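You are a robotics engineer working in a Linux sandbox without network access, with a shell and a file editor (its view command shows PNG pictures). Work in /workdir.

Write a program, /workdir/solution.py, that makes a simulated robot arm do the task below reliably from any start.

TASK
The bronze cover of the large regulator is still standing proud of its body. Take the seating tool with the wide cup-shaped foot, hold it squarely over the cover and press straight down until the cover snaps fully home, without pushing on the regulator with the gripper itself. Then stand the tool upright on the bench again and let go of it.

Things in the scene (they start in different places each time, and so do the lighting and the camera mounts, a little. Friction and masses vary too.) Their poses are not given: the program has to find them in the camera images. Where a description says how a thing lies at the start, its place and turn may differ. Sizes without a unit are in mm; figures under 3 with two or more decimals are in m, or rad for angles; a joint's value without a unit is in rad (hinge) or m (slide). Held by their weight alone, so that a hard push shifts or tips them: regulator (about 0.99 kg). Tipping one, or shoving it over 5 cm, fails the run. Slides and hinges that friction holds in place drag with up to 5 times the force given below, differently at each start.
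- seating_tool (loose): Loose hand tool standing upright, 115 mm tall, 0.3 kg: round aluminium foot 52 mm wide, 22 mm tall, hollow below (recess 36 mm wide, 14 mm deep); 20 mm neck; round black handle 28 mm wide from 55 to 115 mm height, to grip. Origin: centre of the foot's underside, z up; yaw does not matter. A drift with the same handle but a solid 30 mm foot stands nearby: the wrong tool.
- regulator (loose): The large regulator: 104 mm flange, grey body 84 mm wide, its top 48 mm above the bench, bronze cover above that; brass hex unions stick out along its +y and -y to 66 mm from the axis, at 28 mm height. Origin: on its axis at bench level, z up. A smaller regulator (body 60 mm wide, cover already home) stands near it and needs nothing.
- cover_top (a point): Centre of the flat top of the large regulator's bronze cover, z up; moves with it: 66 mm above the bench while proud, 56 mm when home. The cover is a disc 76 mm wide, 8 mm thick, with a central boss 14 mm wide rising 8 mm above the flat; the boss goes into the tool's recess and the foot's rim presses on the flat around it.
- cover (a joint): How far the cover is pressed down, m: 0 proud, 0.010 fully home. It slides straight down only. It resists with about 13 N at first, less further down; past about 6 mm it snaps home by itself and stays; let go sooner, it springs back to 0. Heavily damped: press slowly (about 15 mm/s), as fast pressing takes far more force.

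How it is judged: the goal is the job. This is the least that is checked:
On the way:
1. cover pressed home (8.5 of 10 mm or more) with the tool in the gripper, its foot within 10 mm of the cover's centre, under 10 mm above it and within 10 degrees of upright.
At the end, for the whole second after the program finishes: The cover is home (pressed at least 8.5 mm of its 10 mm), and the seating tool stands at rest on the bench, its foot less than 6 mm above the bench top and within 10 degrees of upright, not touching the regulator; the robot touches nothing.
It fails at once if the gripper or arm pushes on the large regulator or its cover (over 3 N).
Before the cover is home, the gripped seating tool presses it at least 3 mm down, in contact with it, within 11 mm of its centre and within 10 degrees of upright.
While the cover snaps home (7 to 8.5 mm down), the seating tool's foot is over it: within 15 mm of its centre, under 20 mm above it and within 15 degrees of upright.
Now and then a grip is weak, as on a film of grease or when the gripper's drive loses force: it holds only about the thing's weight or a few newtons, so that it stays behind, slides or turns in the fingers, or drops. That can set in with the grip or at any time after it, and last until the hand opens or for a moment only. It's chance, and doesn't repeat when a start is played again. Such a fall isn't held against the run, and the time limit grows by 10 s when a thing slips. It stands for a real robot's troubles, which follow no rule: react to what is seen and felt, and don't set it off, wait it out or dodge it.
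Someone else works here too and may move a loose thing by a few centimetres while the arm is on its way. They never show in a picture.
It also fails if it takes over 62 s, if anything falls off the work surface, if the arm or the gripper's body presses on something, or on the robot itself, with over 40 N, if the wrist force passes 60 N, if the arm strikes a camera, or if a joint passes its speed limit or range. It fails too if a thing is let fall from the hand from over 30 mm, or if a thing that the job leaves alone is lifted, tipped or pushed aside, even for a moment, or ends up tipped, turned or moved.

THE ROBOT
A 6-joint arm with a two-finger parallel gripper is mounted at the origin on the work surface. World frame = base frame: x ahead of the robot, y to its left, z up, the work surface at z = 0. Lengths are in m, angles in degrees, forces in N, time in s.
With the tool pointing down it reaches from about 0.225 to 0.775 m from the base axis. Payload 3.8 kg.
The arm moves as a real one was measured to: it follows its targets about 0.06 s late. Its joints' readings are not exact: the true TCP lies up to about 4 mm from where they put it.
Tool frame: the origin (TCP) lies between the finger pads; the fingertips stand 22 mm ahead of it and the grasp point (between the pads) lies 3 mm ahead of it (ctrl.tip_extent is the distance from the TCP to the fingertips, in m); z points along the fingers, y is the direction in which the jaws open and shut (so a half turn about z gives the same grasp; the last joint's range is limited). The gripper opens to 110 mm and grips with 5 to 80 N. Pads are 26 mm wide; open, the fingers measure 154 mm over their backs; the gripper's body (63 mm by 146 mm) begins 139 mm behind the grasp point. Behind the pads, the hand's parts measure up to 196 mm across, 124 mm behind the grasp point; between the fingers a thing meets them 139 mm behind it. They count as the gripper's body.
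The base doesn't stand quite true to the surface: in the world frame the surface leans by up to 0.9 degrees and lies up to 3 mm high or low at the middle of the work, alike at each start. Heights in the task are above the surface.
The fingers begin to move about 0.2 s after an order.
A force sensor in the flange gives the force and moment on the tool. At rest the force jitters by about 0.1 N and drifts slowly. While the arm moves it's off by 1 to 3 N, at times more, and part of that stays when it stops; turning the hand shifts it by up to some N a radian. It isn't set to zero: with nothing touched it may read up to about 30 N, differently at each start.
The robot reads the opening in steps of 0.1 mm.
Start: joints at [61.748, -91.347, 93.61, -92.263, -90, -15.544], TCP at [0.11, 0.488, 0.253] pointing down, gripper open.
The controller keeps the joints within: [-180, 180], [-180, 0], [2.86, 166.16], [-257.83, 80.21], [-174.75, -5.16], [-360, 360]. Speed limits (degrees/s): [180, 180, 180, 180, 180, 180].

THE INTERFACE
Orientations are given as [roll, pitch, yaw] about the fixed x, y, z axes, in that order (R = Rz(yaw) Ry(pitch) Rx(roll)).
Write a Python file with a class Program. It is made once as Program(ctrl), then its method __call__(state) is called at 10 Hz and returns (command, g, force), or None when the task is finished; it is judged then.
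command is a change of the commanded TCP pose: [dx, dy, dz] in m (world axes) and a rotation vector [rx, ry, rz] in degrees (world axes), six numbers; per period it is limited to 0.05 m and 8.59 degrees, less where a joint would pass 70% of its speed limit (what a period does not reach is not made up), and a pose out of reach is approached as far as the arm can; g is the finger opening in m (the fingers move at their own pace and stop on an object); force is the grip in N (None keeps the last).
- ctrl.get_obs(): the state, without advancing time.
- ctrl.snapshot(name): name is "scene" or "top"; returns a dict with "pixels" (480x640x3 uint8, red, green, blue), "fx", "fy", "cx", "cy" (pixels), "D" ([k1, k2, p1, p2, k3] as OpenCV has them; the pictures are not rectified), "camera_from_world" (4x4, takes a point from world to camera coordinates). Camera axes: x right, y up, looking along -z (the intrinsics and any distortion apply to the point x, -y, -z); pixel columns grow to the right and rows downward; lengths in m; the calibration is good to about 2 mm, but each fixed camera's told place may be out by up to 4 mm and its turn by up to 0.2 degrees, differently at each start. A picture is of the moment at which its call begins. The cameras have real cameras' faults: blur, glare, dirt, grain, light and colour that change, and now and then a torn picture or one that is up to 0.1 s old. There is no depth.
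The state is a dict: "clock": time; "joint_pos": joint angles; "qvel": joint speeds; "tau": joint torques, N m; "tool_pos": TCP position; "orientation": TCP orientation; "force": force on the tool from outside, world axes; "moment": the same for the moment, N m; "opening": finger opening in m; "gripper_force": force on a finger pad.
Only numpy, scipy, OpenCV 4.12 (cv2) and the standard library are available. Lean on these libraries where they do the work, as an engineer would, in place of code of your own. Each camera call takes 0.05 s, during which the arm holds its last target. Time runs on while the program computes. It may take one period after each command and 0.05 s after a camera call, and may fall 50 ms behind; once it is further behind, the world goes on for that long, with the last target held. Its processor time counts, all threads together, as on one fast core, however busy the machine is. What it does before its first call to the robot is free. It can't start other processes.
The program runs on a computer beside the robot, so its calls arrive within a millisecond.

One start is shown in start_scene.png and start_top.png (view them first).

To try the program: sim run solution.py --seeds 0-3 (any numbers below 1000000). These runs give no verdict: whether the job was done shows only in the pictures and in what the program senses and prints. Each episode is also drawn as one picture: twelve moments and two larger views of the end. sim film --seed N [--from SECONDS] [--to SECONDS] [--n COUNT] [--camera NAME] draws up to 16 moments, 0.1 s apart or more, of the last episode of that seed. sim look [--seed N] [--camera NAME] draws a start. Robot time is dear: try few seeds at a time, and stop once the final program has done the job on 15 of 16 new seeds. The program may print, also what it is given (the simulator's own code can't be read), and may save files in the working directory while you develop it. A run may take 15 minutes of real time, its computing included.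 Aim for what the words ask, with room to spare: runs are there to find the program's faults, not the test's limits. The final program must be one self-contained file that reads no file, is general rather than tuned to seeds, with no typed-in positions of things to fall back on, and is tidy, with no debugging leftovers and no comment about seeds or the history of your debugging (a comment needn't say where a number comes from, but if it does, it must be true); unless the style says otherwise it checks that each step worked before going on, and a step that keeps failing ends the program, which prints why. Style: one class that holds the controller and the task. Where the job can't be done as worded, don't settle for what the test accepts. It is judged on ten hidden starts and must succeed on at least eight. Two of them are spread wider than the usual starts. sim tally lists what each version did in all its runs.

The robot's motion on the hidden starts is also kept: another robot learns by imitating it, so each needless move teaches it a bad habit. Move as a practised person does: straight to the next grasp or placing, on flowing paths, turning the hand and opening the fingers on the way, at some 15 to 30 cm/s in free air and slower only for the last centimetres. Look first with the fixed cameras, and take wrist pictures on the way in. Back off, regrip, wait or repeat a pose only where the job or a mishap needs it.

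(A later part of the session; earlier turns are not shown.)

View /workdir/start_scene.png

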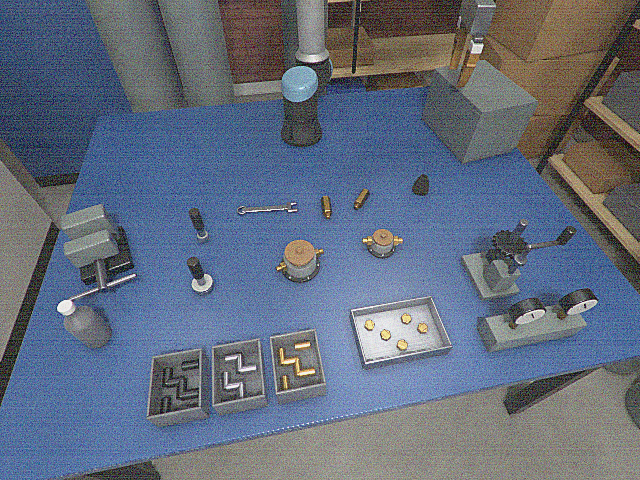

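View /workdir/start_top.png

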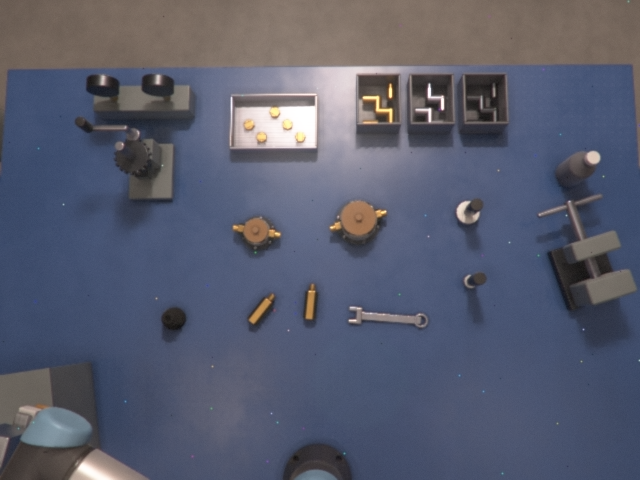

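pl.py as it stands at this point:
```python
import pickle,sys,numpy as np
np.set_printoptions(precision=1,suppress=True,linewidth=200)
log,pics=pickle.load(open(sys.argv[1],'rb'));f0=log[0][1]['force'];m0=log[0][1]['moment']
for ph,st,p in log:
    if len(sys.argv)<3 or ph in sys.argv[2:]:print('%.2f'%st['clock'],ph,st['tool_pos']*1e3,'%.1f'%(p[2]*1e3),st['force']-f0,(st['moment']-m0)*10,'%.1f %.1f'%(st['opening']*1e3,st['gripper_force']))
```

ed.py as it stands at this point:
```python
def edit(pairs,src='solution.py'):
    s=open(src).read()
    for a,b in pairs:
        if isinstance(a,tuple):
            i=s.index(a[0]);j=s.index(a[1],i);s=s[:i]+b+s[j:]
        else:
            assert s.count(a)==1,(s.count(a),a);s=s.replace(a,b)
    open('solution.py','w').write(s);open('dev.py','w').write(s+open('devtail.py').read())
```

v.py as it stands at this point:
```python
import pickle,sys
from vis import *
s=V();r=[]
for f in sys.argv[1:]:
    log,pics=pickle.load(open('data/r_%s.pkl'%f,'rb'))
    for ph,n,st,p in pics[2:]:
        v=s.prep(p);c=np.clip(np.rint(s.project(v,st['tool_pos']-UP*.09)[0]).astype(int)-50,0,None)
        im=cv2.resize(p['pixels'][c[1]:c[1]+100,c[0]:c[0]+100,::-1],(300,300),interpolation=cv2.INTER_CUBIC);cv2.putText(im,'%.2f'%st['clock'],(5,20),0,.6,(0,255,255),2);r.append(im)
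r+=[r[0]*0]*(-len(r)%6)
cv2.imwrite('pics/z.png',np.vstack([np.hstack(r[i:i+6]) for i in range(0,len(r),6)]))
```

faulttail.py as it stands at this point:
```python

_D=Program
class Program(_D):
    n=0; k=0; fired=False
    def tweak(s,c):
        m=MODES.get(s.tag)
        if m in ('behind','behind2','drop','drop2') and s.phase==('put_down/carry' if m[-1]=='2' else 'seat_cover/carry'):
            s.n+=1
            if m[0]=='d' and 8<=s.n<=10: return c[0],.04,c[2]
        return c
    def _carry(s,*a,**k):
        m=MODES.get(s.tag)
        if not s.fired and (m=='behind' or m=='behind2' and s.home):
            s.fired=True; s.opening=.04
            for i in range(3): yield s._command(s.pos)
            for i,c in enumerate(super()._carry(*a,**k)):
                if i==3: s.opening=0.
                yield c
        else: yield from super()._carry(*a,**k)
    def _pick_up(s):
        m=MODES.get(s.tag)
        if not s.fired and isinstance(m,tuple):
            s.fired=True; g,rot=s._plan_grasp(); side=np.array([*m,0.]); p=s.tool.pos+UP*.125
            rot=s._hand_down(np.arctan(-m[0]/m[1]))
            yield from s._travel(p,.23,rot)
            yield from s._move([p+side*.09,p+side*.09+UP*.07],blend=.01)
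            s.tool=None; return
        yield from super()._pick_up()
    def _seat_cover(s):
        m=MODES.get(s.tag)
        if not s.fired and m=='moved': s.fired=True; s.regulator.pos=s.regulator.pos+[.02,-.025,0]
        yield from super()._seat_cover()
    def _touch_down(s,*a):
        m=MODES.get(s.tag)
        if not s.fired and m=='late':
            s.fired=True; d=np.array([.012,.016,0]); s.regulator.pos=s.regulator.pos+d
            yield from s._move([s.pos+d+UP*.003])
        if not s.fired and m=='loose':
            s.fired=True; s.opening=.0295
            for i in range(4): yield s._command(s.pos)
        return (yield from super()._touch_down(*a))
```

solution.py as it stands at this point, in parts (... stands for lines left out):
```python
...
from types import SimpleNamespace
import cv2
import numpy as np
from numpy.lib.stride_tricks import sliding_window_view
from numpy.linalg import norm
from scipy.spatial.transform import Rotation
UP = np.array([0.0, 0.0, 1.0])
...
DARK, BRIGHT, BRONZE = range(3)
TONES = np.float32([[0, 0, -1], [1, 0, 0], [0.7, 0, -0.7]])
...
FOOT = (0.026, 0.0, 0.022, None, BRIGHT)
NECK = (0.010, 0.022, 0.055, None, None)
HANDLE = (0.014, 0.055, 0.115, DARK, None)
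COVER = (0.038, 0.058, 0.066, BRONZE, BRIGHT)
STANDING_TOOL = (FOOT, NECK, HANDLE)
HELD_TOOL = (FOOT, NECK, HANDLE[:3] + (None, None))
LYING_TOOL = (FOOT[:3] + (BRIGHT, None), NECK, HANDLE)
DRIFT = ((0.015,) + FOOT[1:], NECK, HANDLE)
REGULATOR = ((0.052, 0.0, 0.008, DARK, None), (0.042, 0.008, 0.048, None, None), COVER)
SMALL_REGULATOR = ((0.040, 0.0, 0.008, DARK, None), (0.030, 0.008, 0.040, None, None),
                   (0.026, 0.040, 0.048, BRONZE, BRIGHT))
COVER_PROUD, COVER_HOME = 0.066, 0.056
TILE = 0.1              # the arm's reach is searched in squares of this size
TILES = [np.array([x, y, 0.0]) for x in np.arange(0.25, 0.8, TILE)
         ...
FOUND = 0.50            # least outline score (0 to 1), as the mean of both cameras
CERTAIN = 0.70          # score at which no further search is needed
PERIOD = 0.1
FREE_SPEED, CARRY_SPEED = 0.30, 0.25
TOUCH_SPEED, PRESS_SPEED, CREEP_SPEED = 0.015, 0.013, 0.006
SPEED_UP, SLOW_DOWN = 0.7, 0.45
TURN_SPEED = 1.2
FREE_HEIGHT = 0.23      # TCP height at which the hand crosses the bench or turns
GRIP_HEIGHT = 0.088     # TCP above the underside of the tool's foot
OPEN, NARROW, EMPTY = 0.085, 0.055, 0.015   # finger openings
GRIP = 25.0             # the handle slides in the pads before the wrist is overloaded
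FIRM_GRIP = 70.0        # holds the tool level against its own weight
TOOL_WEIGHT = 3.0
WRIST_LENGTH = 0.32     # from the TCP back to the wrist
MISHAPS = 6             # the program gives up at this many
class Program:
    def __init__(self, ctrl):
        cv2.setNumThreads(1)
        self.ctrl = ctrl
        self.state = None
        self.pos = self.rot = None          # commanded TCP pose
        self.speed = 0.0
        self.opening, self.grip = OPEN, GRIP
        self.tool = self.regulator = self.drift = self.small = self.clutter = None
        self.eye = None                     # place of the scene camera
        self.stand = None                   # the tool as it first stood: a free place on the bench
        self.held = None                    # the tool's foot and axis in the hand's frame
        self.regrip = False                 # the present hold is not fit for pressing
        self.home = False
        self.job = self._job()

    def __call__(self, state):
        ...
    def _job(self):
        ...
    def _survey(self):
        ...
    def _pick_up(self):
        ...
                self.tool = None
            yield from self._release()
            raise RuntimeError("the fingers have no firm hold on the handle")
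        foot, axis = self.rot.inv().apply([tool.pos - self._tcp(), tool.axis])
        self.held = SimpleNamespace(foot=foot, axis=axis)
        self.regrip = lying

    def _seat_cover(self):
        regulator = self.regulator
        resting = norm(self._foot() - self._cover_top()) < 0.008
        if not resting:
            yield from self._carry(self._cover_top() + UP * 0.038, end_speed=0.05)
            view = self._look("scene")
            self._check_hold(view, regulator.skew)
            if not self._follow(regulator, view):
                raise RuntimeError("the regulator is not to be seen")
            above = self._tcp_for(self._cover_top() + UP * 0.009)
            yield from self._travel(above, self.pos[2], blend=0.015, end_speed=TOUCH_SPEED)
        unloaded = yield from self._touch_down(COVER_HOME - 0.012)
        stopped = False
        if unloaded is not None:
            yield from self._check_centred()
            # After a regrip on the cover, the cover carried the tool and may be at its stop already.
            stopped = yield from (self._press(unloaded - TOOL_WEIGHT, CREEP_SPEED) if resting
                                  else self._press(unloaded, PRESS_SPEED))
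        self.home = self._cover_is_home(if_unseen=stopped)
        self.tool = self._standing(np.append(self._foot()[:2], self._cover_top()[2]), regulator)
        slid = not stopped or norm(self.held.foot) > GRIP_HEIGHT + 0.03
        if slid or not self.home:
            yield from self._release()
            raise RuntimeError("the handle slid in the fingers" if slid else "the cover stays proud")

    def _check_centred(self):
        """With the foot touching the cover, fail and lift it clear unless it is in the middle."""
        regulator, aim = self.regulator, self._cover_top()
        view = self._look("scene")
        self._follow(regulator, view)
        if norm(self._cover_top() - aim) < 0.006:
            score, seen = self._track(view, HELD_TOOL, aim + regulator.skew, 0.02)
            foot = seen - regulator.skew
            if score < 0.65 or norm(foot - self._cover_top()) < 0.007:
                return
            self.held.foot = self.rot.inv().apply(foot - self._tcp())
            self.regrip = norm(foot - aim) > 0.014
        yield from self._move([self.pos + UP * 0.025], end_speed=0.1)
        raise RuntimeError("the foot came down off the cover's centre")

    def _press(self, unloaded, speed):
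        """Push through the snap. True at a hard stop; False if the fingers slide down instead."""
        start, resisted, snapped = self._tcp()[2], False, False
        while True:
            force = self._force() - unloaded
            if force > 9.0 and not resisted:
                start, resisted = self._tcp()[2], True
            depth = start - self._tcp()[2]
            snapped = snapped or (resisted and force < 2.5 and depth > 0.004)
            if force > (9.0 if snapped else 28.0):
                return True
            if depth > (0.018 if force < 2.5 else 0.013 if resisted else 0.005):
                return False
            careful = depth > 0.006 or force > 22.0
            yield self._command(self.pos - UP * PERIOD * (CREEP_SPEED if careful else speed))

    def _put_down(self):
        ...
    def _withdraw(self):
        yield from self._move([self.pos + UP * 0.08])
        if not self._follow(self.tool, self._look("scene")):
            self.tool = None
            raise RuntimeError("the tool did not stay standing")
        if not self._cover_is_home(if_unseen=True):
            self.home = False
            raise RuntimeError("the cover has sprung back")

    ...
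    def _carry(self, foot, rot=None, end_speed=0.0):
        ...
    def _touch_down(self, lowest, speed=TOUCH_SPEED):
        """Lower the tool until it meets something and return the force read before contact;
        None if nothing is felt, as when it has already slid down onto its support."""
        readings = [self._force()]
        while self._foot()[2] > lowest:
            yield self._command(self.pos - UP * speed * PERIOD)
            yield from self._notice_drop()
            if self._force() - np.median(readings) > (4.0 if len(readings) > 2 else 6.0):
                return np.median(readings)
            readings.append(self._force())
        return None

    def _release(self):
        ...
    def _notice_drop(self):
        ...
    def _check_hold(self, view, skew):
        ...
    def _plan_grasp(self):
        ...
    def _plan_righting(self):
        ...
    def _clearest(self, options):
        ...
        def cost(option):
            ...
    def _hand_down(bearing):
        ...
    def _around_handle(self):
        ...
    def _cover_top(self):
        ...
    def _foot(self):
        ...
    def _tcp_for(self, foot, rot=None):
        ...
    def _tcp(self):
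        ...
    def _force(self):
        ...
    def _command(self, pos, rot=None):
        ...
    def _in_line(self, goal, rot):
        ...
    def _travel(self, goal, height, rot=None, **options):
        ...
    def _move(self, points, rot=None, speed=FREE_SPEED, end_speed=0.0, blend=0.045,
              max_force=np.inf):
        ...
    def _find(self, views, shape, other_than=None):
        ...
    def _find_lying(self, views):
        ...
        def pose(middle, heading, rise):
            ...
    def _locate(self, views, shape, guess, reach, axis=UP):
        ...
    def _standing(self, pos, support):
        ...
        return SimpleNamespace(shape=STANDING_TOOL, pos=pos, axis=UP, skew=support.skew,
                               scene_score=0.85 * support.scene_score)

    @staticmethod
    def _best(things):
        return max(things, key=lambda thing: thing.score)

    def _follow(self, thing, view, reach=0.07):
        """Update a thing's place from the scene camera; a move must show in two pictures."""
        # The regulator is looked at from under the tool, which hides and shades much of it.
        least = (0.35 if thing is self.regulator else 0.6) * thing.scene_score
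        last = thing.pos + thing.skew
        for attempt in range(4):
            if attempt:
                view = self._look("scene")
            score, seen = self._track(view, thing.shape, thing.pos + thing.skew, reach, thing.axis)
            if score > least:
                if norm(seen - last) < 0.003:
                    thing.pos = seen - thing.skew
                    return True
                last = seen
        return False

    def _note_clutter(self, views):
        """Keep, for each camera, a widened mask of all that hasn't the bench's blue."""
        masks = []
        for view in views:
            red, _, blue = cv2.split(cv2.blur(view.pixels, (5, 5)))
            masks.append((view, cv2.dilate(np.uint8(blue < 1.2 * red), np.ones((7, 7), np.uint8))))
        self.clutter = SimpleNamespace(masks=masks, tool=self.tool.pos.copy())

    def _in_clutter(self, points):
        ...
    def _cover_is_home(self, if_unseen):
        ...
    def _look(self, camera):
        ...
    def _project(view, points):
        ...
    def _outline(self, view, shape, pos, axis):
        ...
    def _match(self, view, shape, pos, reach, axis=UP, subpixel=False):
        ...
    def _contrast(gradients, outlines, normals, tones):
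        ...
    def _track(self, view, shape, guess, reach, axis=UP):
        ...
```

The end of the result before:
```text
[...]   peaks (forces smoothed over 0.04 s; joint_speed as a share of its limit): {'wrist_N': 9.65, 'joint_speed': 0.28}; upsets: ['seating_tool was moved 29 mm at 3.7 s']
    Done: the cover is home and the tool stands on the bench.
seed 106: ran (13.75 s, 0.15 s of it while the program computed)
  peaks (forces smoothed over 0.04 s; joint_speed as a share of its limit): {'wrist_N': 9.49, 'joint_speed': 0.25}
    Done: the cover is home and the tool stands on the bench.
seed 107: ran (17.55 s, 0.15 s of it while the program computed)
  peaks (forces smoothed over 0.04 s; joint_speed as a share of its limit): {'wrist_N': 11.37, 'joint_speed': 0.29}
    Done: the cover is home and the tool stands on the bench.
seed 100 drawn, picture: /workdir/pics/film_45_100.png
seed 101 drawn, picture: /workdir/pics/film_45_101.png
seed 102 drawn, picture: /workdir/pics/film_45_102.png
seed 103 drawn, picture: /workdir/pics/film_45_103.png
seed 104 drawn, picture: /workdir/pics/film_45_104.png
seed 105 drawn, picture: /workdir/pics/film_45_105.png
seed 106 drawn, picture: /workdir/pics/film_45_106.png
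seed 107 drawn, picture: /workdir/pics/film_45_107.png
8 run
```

```bash
cd /workdir; sim run solution.py --seeds 108-115 | grep -v -e 'printed:' -e drawn; python3 - <<'E'
import cv2,glob,numpy as np
r=[]
for s in range(100,116):
    im=cv2.imread(sorted(glob.glob('pics/film_*_%d.png'%s))[-1])[800:1030,720:1060]
    im=cv2.resize(im,None,fx=1.4,fy=1.4,interpolation=cv2.INTER_CUBIC);cv2.putText(im,str(s),(5,20),0,.7,(0,255,255),2);r.append(im)
cv2.imwrite('pics/z.png',np.vstack([np.hstack(r[i:i+4]) for i in range(0,16,4)]))
E
sim tally
```

View /workdir/pics/z.png

```text
seed 108: ran (14.9 s, 0.15 s of it while the program computed)
  peaks (forces smoothed over 0.04 s; joint_speed as a share of its limit): {'wrist_N': 13.0, 'joint_speed': 0.27}; upsets: ['seating_tool was moved 27 mm at 2.7 s']
    Done: the cover is home and the tool stands on the bench.
seed 109: ran (14.25 s, 0.15 s of it while the program computed)
  peaks (forces smoothed over 0.04 s; joint_speed as a share of its limit): {'wrist_N': 12.62, 'joint_speed': 0.36}
    Done: the cover is home and the tool stands on the bench.
seed 110: ran (15.05 s, 0.15 s of it while the program computed)
  peaks (forces smoothed over 0.04 s; joint_speed as a share of its limit): {'wrist_N': 10.65, 'joint_speed': 0.37}
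    Done: the cover is home and the tool stands on the bench.
seed 111: ran (18.05 s, 0.15 s of it while the program computed)
  peaks (forces smoothed over 0.04 s; joint_speed as a share of its limit): {'wrist_N': 10.93, 'joint_speed': 0.33}
    Done: the cover is home and the tool stands on the bench.
seed 112: ran (18.83 s, 0.13 s of it while the program computed)
  peaks (forces smoothed over 0.04 s; joint_speed as a share of its limit): {'wrist_N': 10.85, 'joint_speed': 0.41}
    Done: the cover is home and the tool stands on the bench.
seed 113: ran (15.12 s, 0.12 s of it while the program computed)
  peaks (forces smoothed over 0.04 s; joint_speed as a share of its limit): {'wrist_N': 9.1, 'joint_speed': 0.26}
    Done: the cover is home and the tool stands on the bench.
seed 114: ran (20.75 s, 0.15 s of it while the program computed)
  peaks (forces smoothed over 0.04 s; joint_speed as a share of its limit): {'wrist_N': 30.58, 'joint_speed': 0.32}
    At 9.5 s, the handle slid in the fingers; trying again.
    At 11.6 s, the cover stays proud; trying again.
    At 15.1 s, the handle slid in the fingers; trying again.
    At 16.6 s, the cover stays proud; trying again.
    At 18.1 s, the cover stays proud; trying again.
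    Giving up: the cover stays proud.
seed 115: ran (24.42 s, 0.12 s of it while the program computed)
  peaks (forces smoothed over 0.04 s; joint_speed as a share of its limit): {'wrist_N': 31.85, 'joint_speed': 0.34}
    At 10.5 s, the handle slid in the fingers; trying again.
    At 12.3 s, the foot came down off the cover's centre; trying again.
    At 15.0 s, the cover stays proud; trying again.
    At 17.1 s, the foot came down off the cover's centre; trying again.
    At 19.6 s, the cover stays proud; trying again.
    Giving up: the handle slid in the fingers.
8 run
version 1, cap.py: 8 runs, on seeds 0-7; peak wrist force 0 N, highest fall 0 mm, largest shift of a thing to be left alone 0 mm
version 2, proto.py: 3 runs, on seeds 0-2; peak wrist force 30 N, highest fall 0 mm, largest shift of a thing to be left alone 0 mm
version 3, lay.py: 2 runs, on seeds 0-1; peak wrist force 25 N, highest fall 0 mm, largest shift of a thing to be left alone 0 mm
version 4, dev.py: 6 runs, on seeds 3-8; peak wrist force 13 N, highest fall 0 mm, largest shift of a thing to be left alone 0 mm
version 5, dev.py: 10 runs, on seeds 9-18; peak wrist force 13 N, highest fall 1 mm, largest shift of a thing to be left alone 0 mm
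version 6, fault.py: 4 runs, on seeds 9-10,14-15; peak wrist force 13 N, highest fall 104 mm, largest shift of a thing to be left alone 0 mm
version 7, dev.py: 1 runs, on seeds 18; peak wrist force 13 N, highest fall 0 mm, largest shift of a thing to be left alone 0 mm
version 8, fault.py: 3 runs, on seeds 11-13; peak wrist force 13 N, highest fall 6 mm, largest shift of a thing to be left alone 0 mm
version 9, solution.py as it stands: 16 runs, on seeds 100-115; peak wrist force 32 N, highest fall 0 mm, largest shift of a thing to be left alone 0 mm
```

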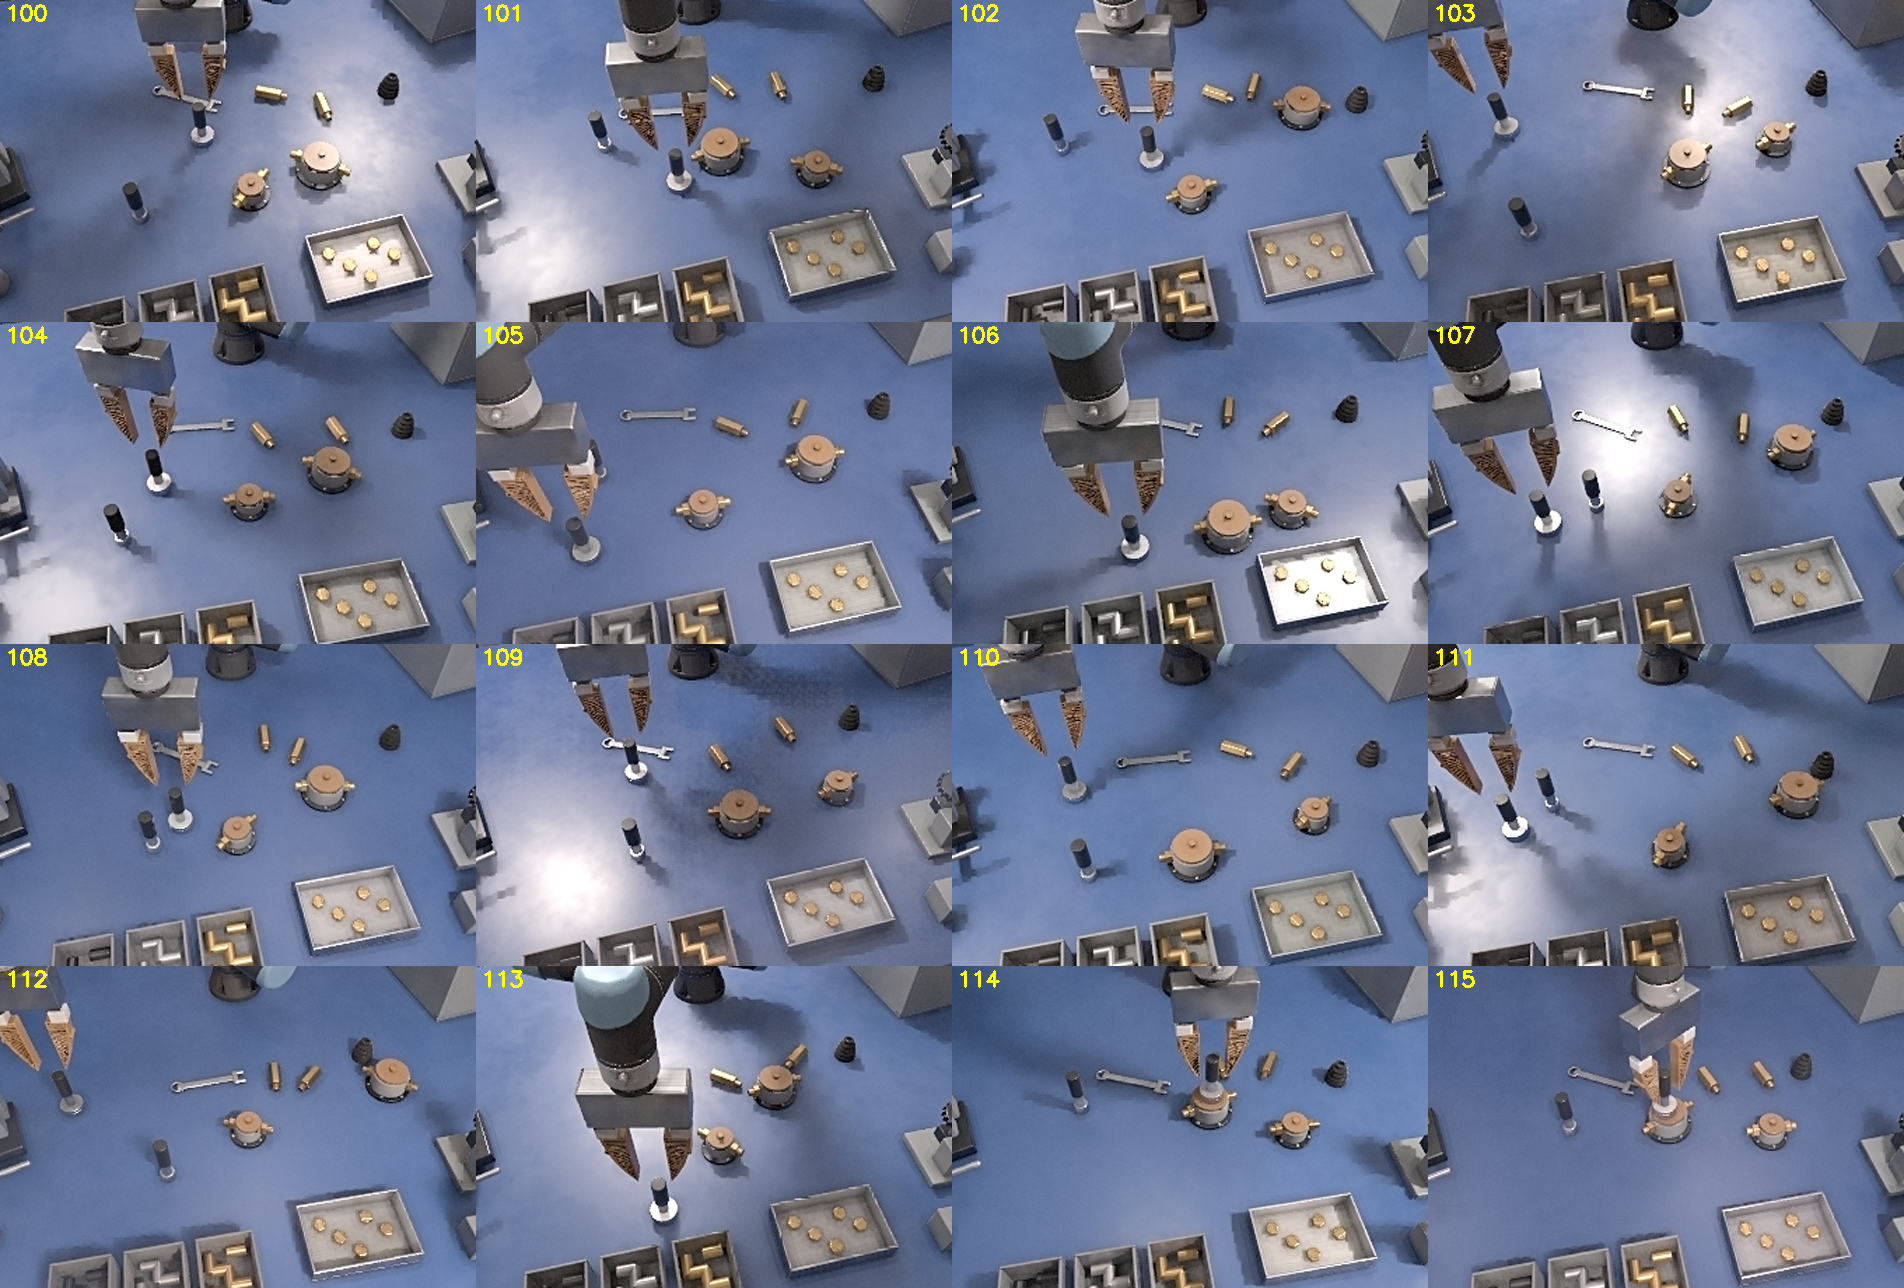

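```bash
cd /workdir; for a in "114 7.0 10.0" "115 8.0 11.0"; do set -- $a; cp $(sim film --seed $1 --from $2 --to $3 --n 16 --camera scene| grep -o '/workdir.*png') pics/f$1.png; done; python3 - <<'E'
import cv2,numpy as np
r=[]
for s in (114,115):
    im=cv2.imread('pics/f%d.png'%s);h,w=im.shape[0]//4,im.shape[1]//4
    for k in range(16):
        t=im[k//4*h:(k//4+1)*h,k%4*w:(k%4+1)*w]
        r.append(cv2.resize(t[85:130,132:168],None,fx=6,fy=6,interpolation=cv2.INTER_CUBIC))
cv2.imwrite('pics/z.png',np.vstack([np.hstack(r[i:i+8]) for i in range(0,32,8)]))
E
sim run dev.py --seeds 114-115 | tee o | grep -v drawn; for t in $(grep -o 'tag [0-9]*' o | cut -c5-); do python3 pl.py data/r_$t.pkl seat_cover/touch_down seat_cover/press | head -32; done
```

View /workdir/pics/z.png

```text
seed 114: ran (13.84 s, 0.14 s of it while the program computed)
  peaks (forces smoothed over 0.04 s; joint_speed as a share of its limit): {'wrist_N': 12.45, 'joint_speed': 0.32}
  printed:
    tag 23725
    find 0.89 [ 458.2 -239.1]; find 0.79 [465.1 -22. ]; find 0.79 [ 410.8 -306.5]; 3.4 tool 0.97 [-0.  0.]; 4.1 tool 0.96 [-0.  0.]; hold True [-0.1 -0.6  0. ]; 6.2 reg 0.64 [1.4 0.1]; 7.5 reg 0.68 [-0.9  0.2]; 7.5 CENTRE 0.85 [0.9 2.5]; 8.5 cover 0.66 [ 7.  -1.6]; hold True [-0.2  1.1  0. ]; 12.4 tool 0.97 [ 0.3 -1. ]; 12.5 cover 0.91 [ 7.9 -1.8]; Done: the cover is home and the tool stands on the bench.
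seed 115: ran (15.32 s, 0.12 s of it while the program computed)
  peaks (forces smoothed over 0.04 s; joint_speed as a share of its limit): {'wrist_N': 11.74, 'joint_speed': 0.34}
  printed:
    tag 16843
    find 0.90 [ 465.3 -351.2]; find 0.70 [495.2 -59.2]; find 0.83 [ 469.1 -272.6]; 3.8 tool 0.97 [0. 0.]; 4.5 tool 0.97 [0. 0.]; hold True [-0.1 -0.7  0. ]; 7.1 reg 0.67 [-0. -0.]; 8.5 reg 0.73 [-0. -0.]; 8.5 CENTRE 0.98 [ 2.1 -0.4]; 9.5 cover 0.70 [ 7.7 -1.1]; hold True [ 0.6 -2.   0. ]; 13.9 tool 0.97 [0.9 0. ]; 14.0 cover 0.89 [ 8.1 -1.1]; Done: the cover is home and the tool stands on the bench.
2 run
6.69 seat_cover/touch_down [466.3 -21.4 163.7] 161.5 [-2.6 -1.5 -3.7] [-1.3 -0.4  0.5] 25.6 25.0
6.79 seat_cover/touch_down [466.5 -21.3 162. ] 160.0 [-2.1 -1.5 -3.6] [-1.5 -0.6  0.4] 25.6 25.0
6.89 seat_cover/touch_down [466.5 -21.3 160.6] 158.5 [-1.8 -1.4 -3.3] [-1.5 -0.6  0.5] 25.6 25.0
6.99 seat_cover/touch_down [466.5 -21.4 159.1] 157.0 [-1.6 -2.1 -3.4] [-1.4 -0.4  0.5] 25.6 25.0
7.09 seat_cover/touch_down [466.5 -21.4 157.5] 155.5 [-1.7 -1.7 -3.5] [-1.4 -0.4  0.4] 25.6 25.0
7.19 seat_cover/touch_down [466.4 -21.4 156.1] 154.0 [-1.3 -1.4 -3.1] [-1.5 -0.4  0.7] 25.6 25.0
7.29 seat_cover/touch_down [466.5 -21.3 154.6] 152.5 [-1.6 -1.5 -2.8] [-1.5 -0.5  0.5] 25.6 25.0
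7.39 seat_cover/touch_down [466.5 -21.4 153.1] 151.0 [-1.6 -0.8 -3.3] [-1.4 -0.3  0.5] 25.6 25.0
7.49 seat_cover/press [466.9 -21.4 152.1] 149.7 [-3.3  1.  11.3] [5.8 5.7 0.3] 25.6 25.0
7.64 seat_cover/press [467.  -21.4 151.1] 148.4 [-4.2  0.9  9.5] [5.1 7.2 0.3] 25.6 25.0
7.74 seat_cover/press [466.9 -21.4 149.6] 147.1 [-3.2  0.3  6.7] [3.3 4.8 0.4] 25.6 25.0
7.84 seat_cover/press [466.8 -21.4 148.1] 145.8 [-2.1 -0.7  3.6] [1.5 2.6 0.5] 25.6 25.0
7.94 seat_cover/press [466.7 -21.4 146.6] 144.5 [-1.5 -0.9  0.7] [-0.3  0.1  0.5] 25.6 25.0
8.04 seat_cover/press [466.6 -21.4 145.1] 143.9 [-1.3 -1.8 -2.8] [-2.  -1.4  0.6] 25.6 25.0
8.14 seat_cover/press [466.5 -21.3 144. ] 143.3 [-1.  -1.5 -3.5] [-1.5 -0.2  0.6] 25.6 25.0
8.24 seat_cover/press [466.5 -21.3 143.4] 142.7 [-1.7 -1.3 -3.5] [-1.6 -0.3  0.6] 25.6 25.0
8.34 seat_cover/press [466.5 -21.4 142.8] 142.1 [-1.4 -1.  -3.6] [-1.5 -0.4  0.6] 25.6 25.0
8.44 seat_cover/press [466.6 -21.4 142.3] 141.5 [-2.4 -0.1  2. ] [0.7 2.7 0.6] 25.6 25.0
7.58 seat_cover/touch_down [495.  -58.4 163.7] 161.5 [ 0.7  1.1 -2.7] [ 0.1  0.6 -2.8] 25.6 25.0
7.67 seat_cover/touch_down [495.1 -58.4 162. ] 160.0 [ 0.4  1.3 -3. ] [ 0.1  0.4 -2.7] 25.6 25.0
7.78 seat_cover/touch_down [495.1 -58.4 160.5] 158.5 [ 0.2  1.  -2.9] [ 0.   0.5 -2.9] 25.6 25.0
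7.88 seat_cover/touch_down [495.1 -58.4 159. ] 157.0 [ 0.2  1.8 -3. ] [ 0.1  0.6 -2.8] 25.6 25.0
7.97 seat_cover/touch_down [495.1 -58.4 157.6] 155.5 [ 1.2  1.  -3.3] [ 0.1  0.4 -2.8] 25.6 25.0
8.07 seat_cover/touch_down [495.2 -58.4 156.1] 154.0 [ 0.7  0.9 -3.4] [-0.   0.3 -2.7] 25.6 25.0
8.18 seat_cover/touch_down [495.1 -58.4 154.5] 152.5 [ 0.5  0.8 -3.3] [-0.2  0.4 -2.7] 25.6 25.0
8.28 seat_cover/touch_down [495.2 -58.5 153.1] 151.0 [ 0.7  1.  -3.5] [-0.1  0.4 -2.7] 25.6 25.0
8.38 seat_cover/touch_down [495.2 -58.4 151.5] 149.5 [ 0.5  0.9 -3.4] [ 0.1  0.4 -2.8] 25.6 25.0
8.47 seat_cover/press [495.7 -58.5 150.9] 148.2 [-1.5  2.2 12.8] [ 5.6  6.7 -2.6] 25.6 25.0
8.62 seat_cover/press [495.8 -58.5 149.7] 146.9 [-2.1  1.9 10.7] [ 4.9  6.6 -2.5] 25.6 25.0
8.72 seat_cover/press [495.7 -58.6 148.3] 145.6 [-0.6  1.6  7.4] [ 3.1  3.7 -2.7] 25.6 25.0
8.82 seat_cover/press [495.7 -58.5 146.8] 144.3 [0.3 1.1 4.5] [ 1.4  0.4 -2.6] 25.6 25.0
8.93 seat_cover/press [495.6 -58.6 145.3] 143.0 [1.4 1.  1.8] [-0.4 -2.5 -2.7] 25.6 25.0
9.03 seat_cover/press [495.4 -58.5 143.8] 142.4 [ 1.2  0.6 -0.8] [-0.8 -1.2 -2.7] 25.6 25.0
9.12 seat_cover/press [495.1 -58.4 142.5] 141.8 [ 0.7  0.7 -3.6] [ 0.1  0.7 -2.7] 25.6 25.0
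9.22 seat_cover/press [495.2 -58.4 141.9] 141.2 [ 0.6  0.9 -3. ] [-0.   0.4 -2.6] 25.6 25.0
9.32 seat_cover/press [495.1 -58.4 141.2] 140.6 [ 0.3  1.  -3. ] [ 0.1  0.4 -2.7] 25.6 25.0
9.43 seat_cover/press [495.4 -58.5 141. ] 140.0 [-0.5  1.4  4.3] [ 2.   3.5 -2.7] 25.6 25.0
```

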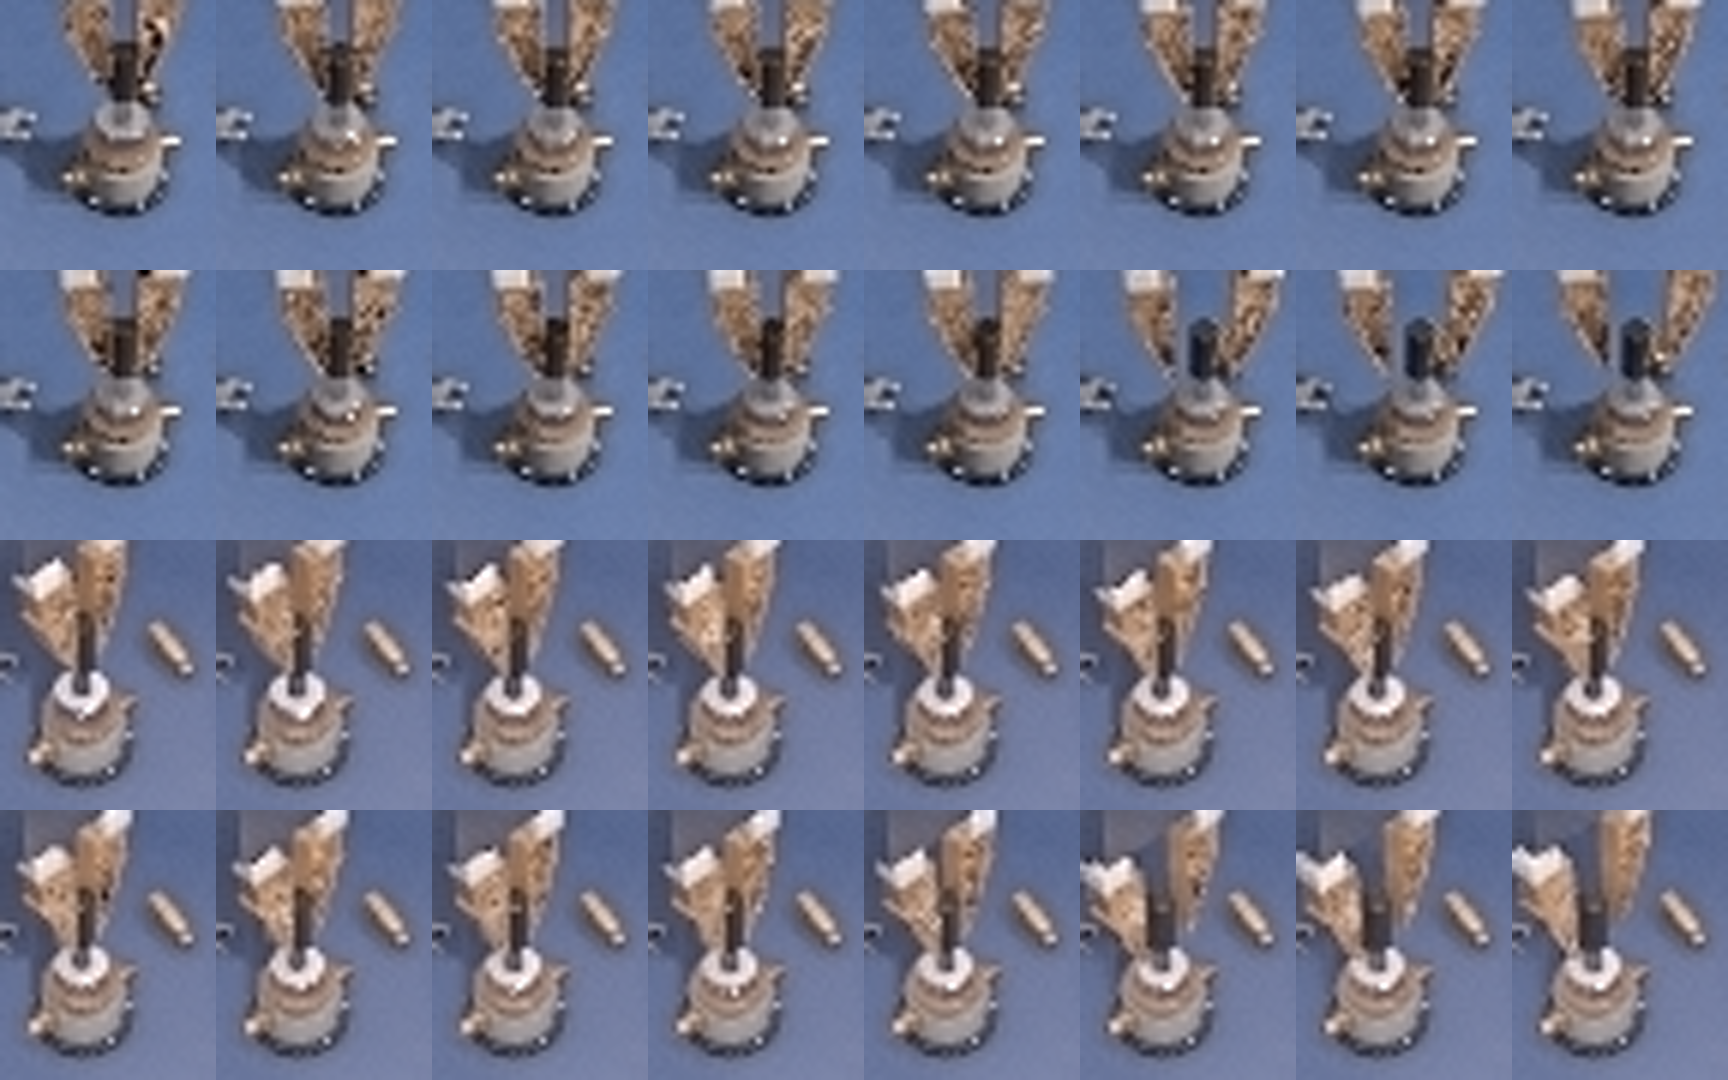

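```bash
cd /workdir; python3 - <<'E'
from ed import edit
edit([
(("    def _seat_cover","    def _press(self"),'''    def _seat_cover(self):
        if norm(self._foot() - self._cover_top()) < 0.008:
            # Regripped where it stands on the cover, which carries its weight.
            stopped = yield from self._press(self._force() - TOOL_WEIGHT, CREEP_SPEED)
        else:
            unloaded = yield from self._land_on_cover()
            stopped = unloaded is not None and (yield from self._press(unloaded, PRESS_SPEED))
        foot = self._foot()
        slid = not stopped or norm(self.held.foot) > GRIP_HEIGHT + 0.03
        if slid:
            yield from self._release()
        self.home = self._cover_is_home(if_unseen=stopped)
        self.tool = self._standing(np.append(foot[:2], self._cover_top()[2]), self.regulator)
        if slid:
            raise RuntimeError("the handle slid in the fingers")
        if not self.home:
            yield from self._release()
            raise RuntimeError("the cover stays proud")

    def _land_on_cover(self):
        """Bring the foot down on the middle of the cover; return what _touch_down felt."""
        yield from self._carry(self._cover_top() + UP * 0.038, end_speed=0.05)
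        view = self._look("scene")
        self._check_hold(view, self.regulator.skew)
        if not self._follow_regulator(view):
            raise RuntimeError("the regulator is not to be seen")
        above = self._tcp_for(self._cover_top() + UP * 0.009)
        yield from self._travel(above, self.pos[2], blend=0.015, end_speed=TOUCH_SPEED)
        self.cover_touched = True
        unloaded = yield from self._touch_down(COVER_HOME - 0.012)
        if unloaded is not None:
            yield from self._check_centred()
        return unloaded

    def _check_centred(self):
        """With the foot touching the cover, fail and lift it clear unless it is in the middle."""
        aim, skew = self._cover_top(), self.regulator.skew
        view = self._look("scene")
        self._follow_regulator(view)
        if np.allclose(self._cover_top(), aim):
            _, cover = self._track(view, (COVER,), self.regulator.pos + skew, 0.012)
            score, foot = self._track(view, HELD_TOOL, aim + skew, 0.02)
            off_centre = (foot - cover) * (1, 1, 0)
            if score < 0.65 or norm(off_centre) < 0.007:
                return
            self.held.foot = self.rot.inv().apply(aim + off_centre - self._tcp())
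            self.regrip = norm(off_centre) > 0.014
        yield from self._move([self.pos + UP * 0.025], end_speed=0.1)
        raise RuntimeError("the foot came down off the cover's centre")

'''),
("        self.home = False\n        self.job","        self.cover_touched = self.home = False\n        self.job"),
('''            if self._force() - np.median(readings) > (4.0 if len(readings) > 2 else 6.0):
                return np.median(readings)
''','''            unloaded = np.median(readings[:-1] or readings)
            if self._force() - unloaded > (4.0 if len(readings) > 2 else 5.0):
                return unloaded
'''),
("def _follow(self, thing, view, reach=0.07):","def _follow(self, thing, view, reach=0.07, clearness=0.6):"),
('''        # The regulator is looked at from under the tool, which hides and shades much of it.
        least = (0.35 if thing is self.regulator else 0.6) * thing.scene_score
''',''),
("if score > least:","if score > clearness * thing.scene_score:"),
("    def _note_clutter",'''    def _follow_regulator(self, view):
        """Follow the regulator under the tool, which hides and shades much of it.
        A sunken cover looks like a small move, so after a touch only larger moves count."""
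        before = self.regulator.pos
        seen = self._follow(self.regulator, view, clearness=0.35)
        if self.cover_touched and norm(self.regulator.pos - before) < 0.013:
            self.regulator.pos = before
        return seen

    def _note_clutter'''),
])
E
cat >> faulttail.py <<'E'
    def _press(s,*a):
        m=MODES.get(s.tag); g=super()._press(*a); i=0
        try:
            while True:
                c=next(g); i+=1
                if not s.fired and isinstance(m,int) and i==m: s.fired=True; s.opening=.0295
                if not s.fired and m=='five': s.fired=True; s.grip=5.
                yield c
        except StopIteration as e: return e.value
E
(cat dev.py faulttail.py; echo "MODES={23725:'loose',16843:1,55951:2,14755:'late'}") > fault.py; sim run fault.py --seeds 114-115 | grep -v drawn;sim run fault.py --seeds 16-17 | grep -v drawn; python3 pl.py data/r_16843.pkl | awk '$1>8.3 && $1<14' | cut -c1-80
```

```text
seed 114: ran (17.54 s, 0.14 s of it while the program computed)
  peaks (forces smoothed over 0.04 s; joint_speed as a share of its limit): {'wrist_N': 10.75, 'joint_speed': 0.32}
  printed:
    tag 23725
    find 0.89 [ 458.2 -239.1]; find 0.79 [465.1 -22. ]; find 0.79 [ 410.8 -306.5]; 3.4 tool 0.97 [-0.  0.]; 4.1 tool 0.96 [-0.  0.]; hold True [-0.1 -0.6  0. ]; 6.2 reg 0.64 [1.4 0.1]; 9.6 cover 0.60 [-1.3  0.2]; At 9.6 s, the handle slid in the fingers; trying again.
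    9.7 tool 0.68 [0.4 2.2]; 10.2 tool 0.72 [-0.4  0.1]; 12.4 cover 0.66 [ 5.7 -1.4]; hold True [-0.1  0.5  0. ]; 16.1 tool 0.97 [ 0.3 -1. ]; 16.2 cover 0.91 [ 7.  -1.6]; Done: the cover is home and the tool stands on the bench.
seed 115: ran (17.99 s, 0.14 s of it while the program computed)
  peaks (forces smoothed over 0.04 s; joint_speed as a share of its limit): {'wrist_N': 24.13, 'joint_speed': 0.34}
  printed:
    tag 16843
    find 0.90 [ 465.3 -351.2]; find 0.70 [495.2 -59.2]; find 0.83 [ 469.1 -272.6]; 3.8 tool 0.97 [0. 0.]; 4.5 tool 0.97 [0. 0.]; hold True [-0.1 -0.9  0. ]; 7.1 reg 0.68 [ 0.4 -0.1]; 8.5 reg 0.74 [-0. -0.]; 8.5 cover 0.67 [-0.4  0.1]; 8.5 CENTRE 0.98 [ 1.7 -0.3]; 10.3 cover 0.69 [ 3.1 -0.2]; At 10.3 s, the handle slid in the fingers; trying again.
    10.5 tool 0.74 [ 6.  -0.4]; 10.5 tool 0.74 [ 6.  -0.4]; 10.9 tool 0.74 [0.1 0.3]; 12.7 cover 0.67 [ 8.1 -1.5]; hold True [ 1.1 -3.6  0. ]; 16.5 tool 0.97 [-2.9 -1.7]; 16.6 tool 0.97 [-2.9 -1.7]; 16.6 cover 0.89 [ 7.6 -1.4]; Done: the cover is home and the tool stands on the bench.
2 run
seed 16: ran (15.89 s, 0.14 s of it while the program computed)
  peaks (forces smoothed over 0.04 s; joint_speed as a share of its limit): {'wrist_N': 9.94, 'joint_speed': 0.36}; upsets: ['seating_tool was moved 20 mm at 2.8 s']
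  printed:
    tag 55951
    find 0.93 [ 563.9 -231.2]; find 0.81 [475.  -60.7]; find 0.90 [ 632.2 -267. ]; 3.6 tool 0.96 [19.7 -4. ]; 3.7 tool 0.96 [19.7 -4. ]; 4.5 tool 0.95 [0. 0.]; hold True [-0.3 -2.2  0. ]; 6.8 reg 0.62 [ 0. -0.]; 7.9 reg 0.69 [-0.4  0.1]; 7.9 cover 0.66 [-0.8  0.5]; 7.9 CENTRE 0.77 [1.6 1.3]; 9.8 cover 0.66 [ 6.9 -0.6]; At 9.8 s, the handle slid in the fingers; trying again.
    9.9 tool 0.83 [1.6 1.3]; 10.1 tool 0.84 [-0.1 -0.3]; hold True [-0.1  0.5  0. ]; 14.5 tool 0.96 [-1.5 -0.2]; 14.5 cover 0.89 [ 8.  -1.2]; Done: the cover is home and the tool stands on the bench.
seed 17: ran (18.67 s, 0.12 s of it while the program computed)
  peaks (forces smoothed over 0.04 s; joint_speed as a share of its limit): {'wrist_N': 9.91, 'joint_speed': 0.38}
  printed:
    tag 14755
    find 0.89 [ 420.  -364.3]; find 0.74 [596.6 182.4]; find 0.88 [ 575.9 -213.7]; 3.7 tool 0.98 [0. 0.]; 4.4 tool 0.99 [0. 0.]; hold True [0.6 0.8 0. ]; 7.9 reg 0.53 [-0. -0.]; 9.2 reg 0.54 [-12.5 -16.5]; 9.2 reg 0.56 [-12.  -16.3]; At 9.6 s, the foot came down off the cover's centre; trying again.
    hold True [-0.1 -0.1  0. ]; 10.3 reg 0.54 [0.1 0.3]; 11.5 reg 0.61 [0.1 0.3]; 11.5 cover 0.54 [0.1 0.3]; 11.5 CENTRE 0.58 [ 0.6 -0.6]; 12.6 cover 0.56 [ 6.  -3.3]; hold True [-0.2  0.5  0. ]; 17.3 tool 0.99 [-0.4 -0. ]; 17.3 cover 0.73 [ 6.3 -3.8]; Done: the cover is home and the tool stands on the bench.
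2 run
8.39 seat_cover/seat_cover [495.6 -58.3 151.5] 149.5 [ 0.   1.1 -3. ] [ 0.1  0.4
8.49 seat_cover/seat_cover [496.1 -58.4 150.9] 148.2 [-1.6  2.1 13. ] [ 5.6  6.7
8.64 seat_cover/seat_cover [496.2 -58.5 149.7] 146.9 [-1.5  2.  10.6] [ 4.9  6.6
8.74 seat_cover/seat_cover [496.1 -58.5 148.3] 145.6 [-0.6  1.6  8. ] [ 3.1  3.7
8.84 seat_cover/seat_cover [496.1 -58.5 146.8] 144.3 [0.7 1.2 4.6] [ 1.4  0.5 -2
8.94 seat_cover/seat_cover [495.8 -58.4 145.1] 143.0 [ 0.3  0.7 -0.2] [ 0.2  0.3
9.04 seat_cover/seat_cover [495.8 -58.4 143.7] 142.4 [0.7 1.1 0.8] [ 0.3  0.2 -2
9.14 seat_cover/seat_cover [495.8 -58.4 142.7] 141.8 [1.  1.  0.5] [ 0.3  0.2 -2
9.24 seat_cover/seat_cover [495.8 -58.4 142.2] 141.2 [0.4 0.7 0.6] [ 0.2  0.1 -2
9.34 seat_cover/seat_cover [495.8 -58.4 141.6] 140.6 [0.5 1.3 0.7] [ 0.4  0.1 -2
9.44 seat_cover/seat_cover [495.8 -58.4 141. ] 140.0 [0.4 0.9 0.5] [ 0.3  0.3 -2
9.54 seat_cover/seat_cover [495.8 -58.4 140.4] 139.4 [0.8 0.8 0.4] [ 0.3  0.3 -2
9.64 seat_cover/seat_cover [495.8 -58.4 139.8] 138.8 [0.7 1.2 0.3] [ 0.2  0.3 -2
9.74 seat_cover/seat_cover [495.8 -58.4 139.2] 138.2 [0.7 1.  0.3] [ 0.3  0.1 -2
9.84 seat_cover/seat_cover [495.8 -58.4 138.5] 137.6 [0.6 0.8 0.2] [ 0.2  0.2 -2
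9.94 seat_cover/seat_cover [495.8 -58.4 138. ] 137.0 [0.4 1.  0.4] [ 0.2  0.3 -2
10.04 seat_cover/seat_cover [495.8 -58.4 137.4] 137.4 [0.7 1.1 0.3] [ 0.2  0.1 -
10.14 seat_cover/seat_cover [495.8 -58.4 137.2] 137.4 [0.7 1.  0.2] [ 0.3  0.2 -
10.24 seat_cover/seat_cover [495.8 -58.4 137.4] 137.4 [0.8 0.9 0.3] [ 0.2  0.1 -
10.34  [495.8 -58.4 137.4] 137.4 [0.5 1.2 0. ] [ 0.3  0.2 -2.9] 49.2 0.0
10.49 pick_up/pick_up [495.8 -58.4 137.4] 143.8 [0.5 1.2 0.2] [ 0.3  0.1 -2.8] 5
10.69 pick_up/pick_up [496.6 -58.5 140.1] 151.0 [ 0.6  1.1 -1.1] [ 0.5  0.5 -2.8
10.79 pick_up/pick_up [499.2 -59.2 146.9] 154.0 [ 0.2  1.2 -0.9] [ 0.5  0.4 -2.6
10.89 pick_up/pick_up [501.2 -59.7 152.4] 154.0 [ 0.4  0.7 -0.7] [ 0.5  0.2 -2.7
11.04 pick_up/pick_up [501.8 -59.7 154.1] 154.0 [ 0.3  0.8 -0.6] [ 0.5  0.1 -2.7
11.14 pick_up/pick_up [501.7 -59.7 154. ] 154.0 [ 0.1  0.9 -0.3] [ 0.4  0.3 -2.9
11.24 pick_up/pick_up [501.6 -59.6 154. ] 154.0 [-1.4  3.1  0.9] [ 7.4  5.1 -2.7
11.34 seat_cover/seat_cover [501.5 -59.7 153.7] 153.4 [ 0.1  0.6 -2.7] [ 0.2  0.
11.44 seat_cover/seat_cover [501.6 -59.7 153.6] 152.8 [-0.9  1.1  2. ] [ 1.4  2.
11.54 seat_cover/seat_cover [501.7 -59.7 153.3] 152.2 [-0.3  0.9  1.3] [ 1.1  2.
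11.64 seat_cover/seat_cover [501.7 -59.7 152.6] 151.6 [-0.1  1.   0.4] [ 0.3  1.
11.74 seat_cover/seat_cover [501.6 -59.7 151.9] 151.0 [ 0.2  0.5 -0.4] [-0.6  0.
11.84 seat_cover/seat_cover [501.6 -59.7 151.2] 150.4 [ 0.4  0.6 -2.5] [-0.8 -0.
11.94 seat_cover/seat_cover [501.5 -59.6 150.5] 149.8 [ 0.2  0.7 -3.3] [ 0.2  0.
12.04 seat_cover/seat_cover [501.4 -59.7 149.8] 149.2 [-0.   0.8 -3.2] [-0.   0.
12.14 seat_cover/seat_cover [501.5 -59.7 149.3] 148.6 [ 0.9  0.8 -3.3] [ 0.1  0.
12.24 seat_cover/seat_cover [501.5 -59.7 148.7] 148.0 [ 0.5  0.8 -3.5] [ 0.   0.
12.34 seat_cover/seat_cover [501.7 -59.7 148.3] 147.4 [-0.6  1.6  3.8] [ 1.6  3.
12.44 seat_cover/seat_cover [501.9 -59.8 148.1] 146.8 [-1.3  2.   9.2] [ 3.2  5.
12.54 seat_cover/seat_cover [502.1 -59.8 147.9] 146.2 [-1.9  2.2 13.9] [ 4.7  8.
12.64 seat_cover/seat_cover [502.3 -59.9 147.7] 145.6 [-2.8  2.4 18.9] [ 6.1 10.
12.74 put_down/carry [502.5 -60.  147.4] 153.0 [-3.4  3.2 23. ] [ 7.5 12.7 -2.7]
12.89 put_down/carry [501.6 -59.6 149.2] 167.3 [ 0.4  0.6 -5.9] [ 0.5  2.2 -2.7]
12.99 put_down/carry [501.2 -59.5 158.8] 188.4 [ 0.3 -0.  -4.3] [ 0.3  0.5 -2.8]
13.09 put_down/carry [501.4 -59.6 176. ] 212.5 [ 0.2  1.1 -4.6] [ 0.4  0.3 -2.8]
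13.19 put_down/carry [501.4 -60.9 198.6] 231.3 [-0.3  1.6 -3.8] [ 0.8  0.1 -3. ]
13.29 put_down/carry [500.7 -68.9 220.7] 237.6 [ 0.7  1.8 -2.3] [ 2.2 -0.4 -2.8]
13.39 put_down/carry [498.6 -87.3 234.3] 237.7 [ 0.3  2.7 -1.7] [ 1.6 -0.7 -2.9]
13.49 put_down/carry [ 495.5 -110.8  237.7] 237.7 [-0.5  1.5 -2.4] [ 0.3  0.1 -2
13.59 put_down/carry [ 492.3 -135.1  237.5] 237.7 [ 0.7  3.4 -3.9] [ 0.4  0.3 -3
13.69 put_down/carry [ 489.2 -159.3  237.5] 237.7 [ 0.1  0.8 -2.7] [ 0.3  0.1 -2
13.79 put_down/carry [ 486.1 -183.5  237.4] 237.7 [ 0.3  1.9 -4.2] [ 0.3  0.2 -2
13.89 put_down/carry [ 483.1 -207.7  237.5] 237.7 [-0.1  1.2 -4.2] [ 0.4 -0.  -2
13.99 put_down/carry [ 480.  -231.9  237.5] 237.7 [ 0.9  1.2 -3.6] [ 0.4  0.1 -2
```

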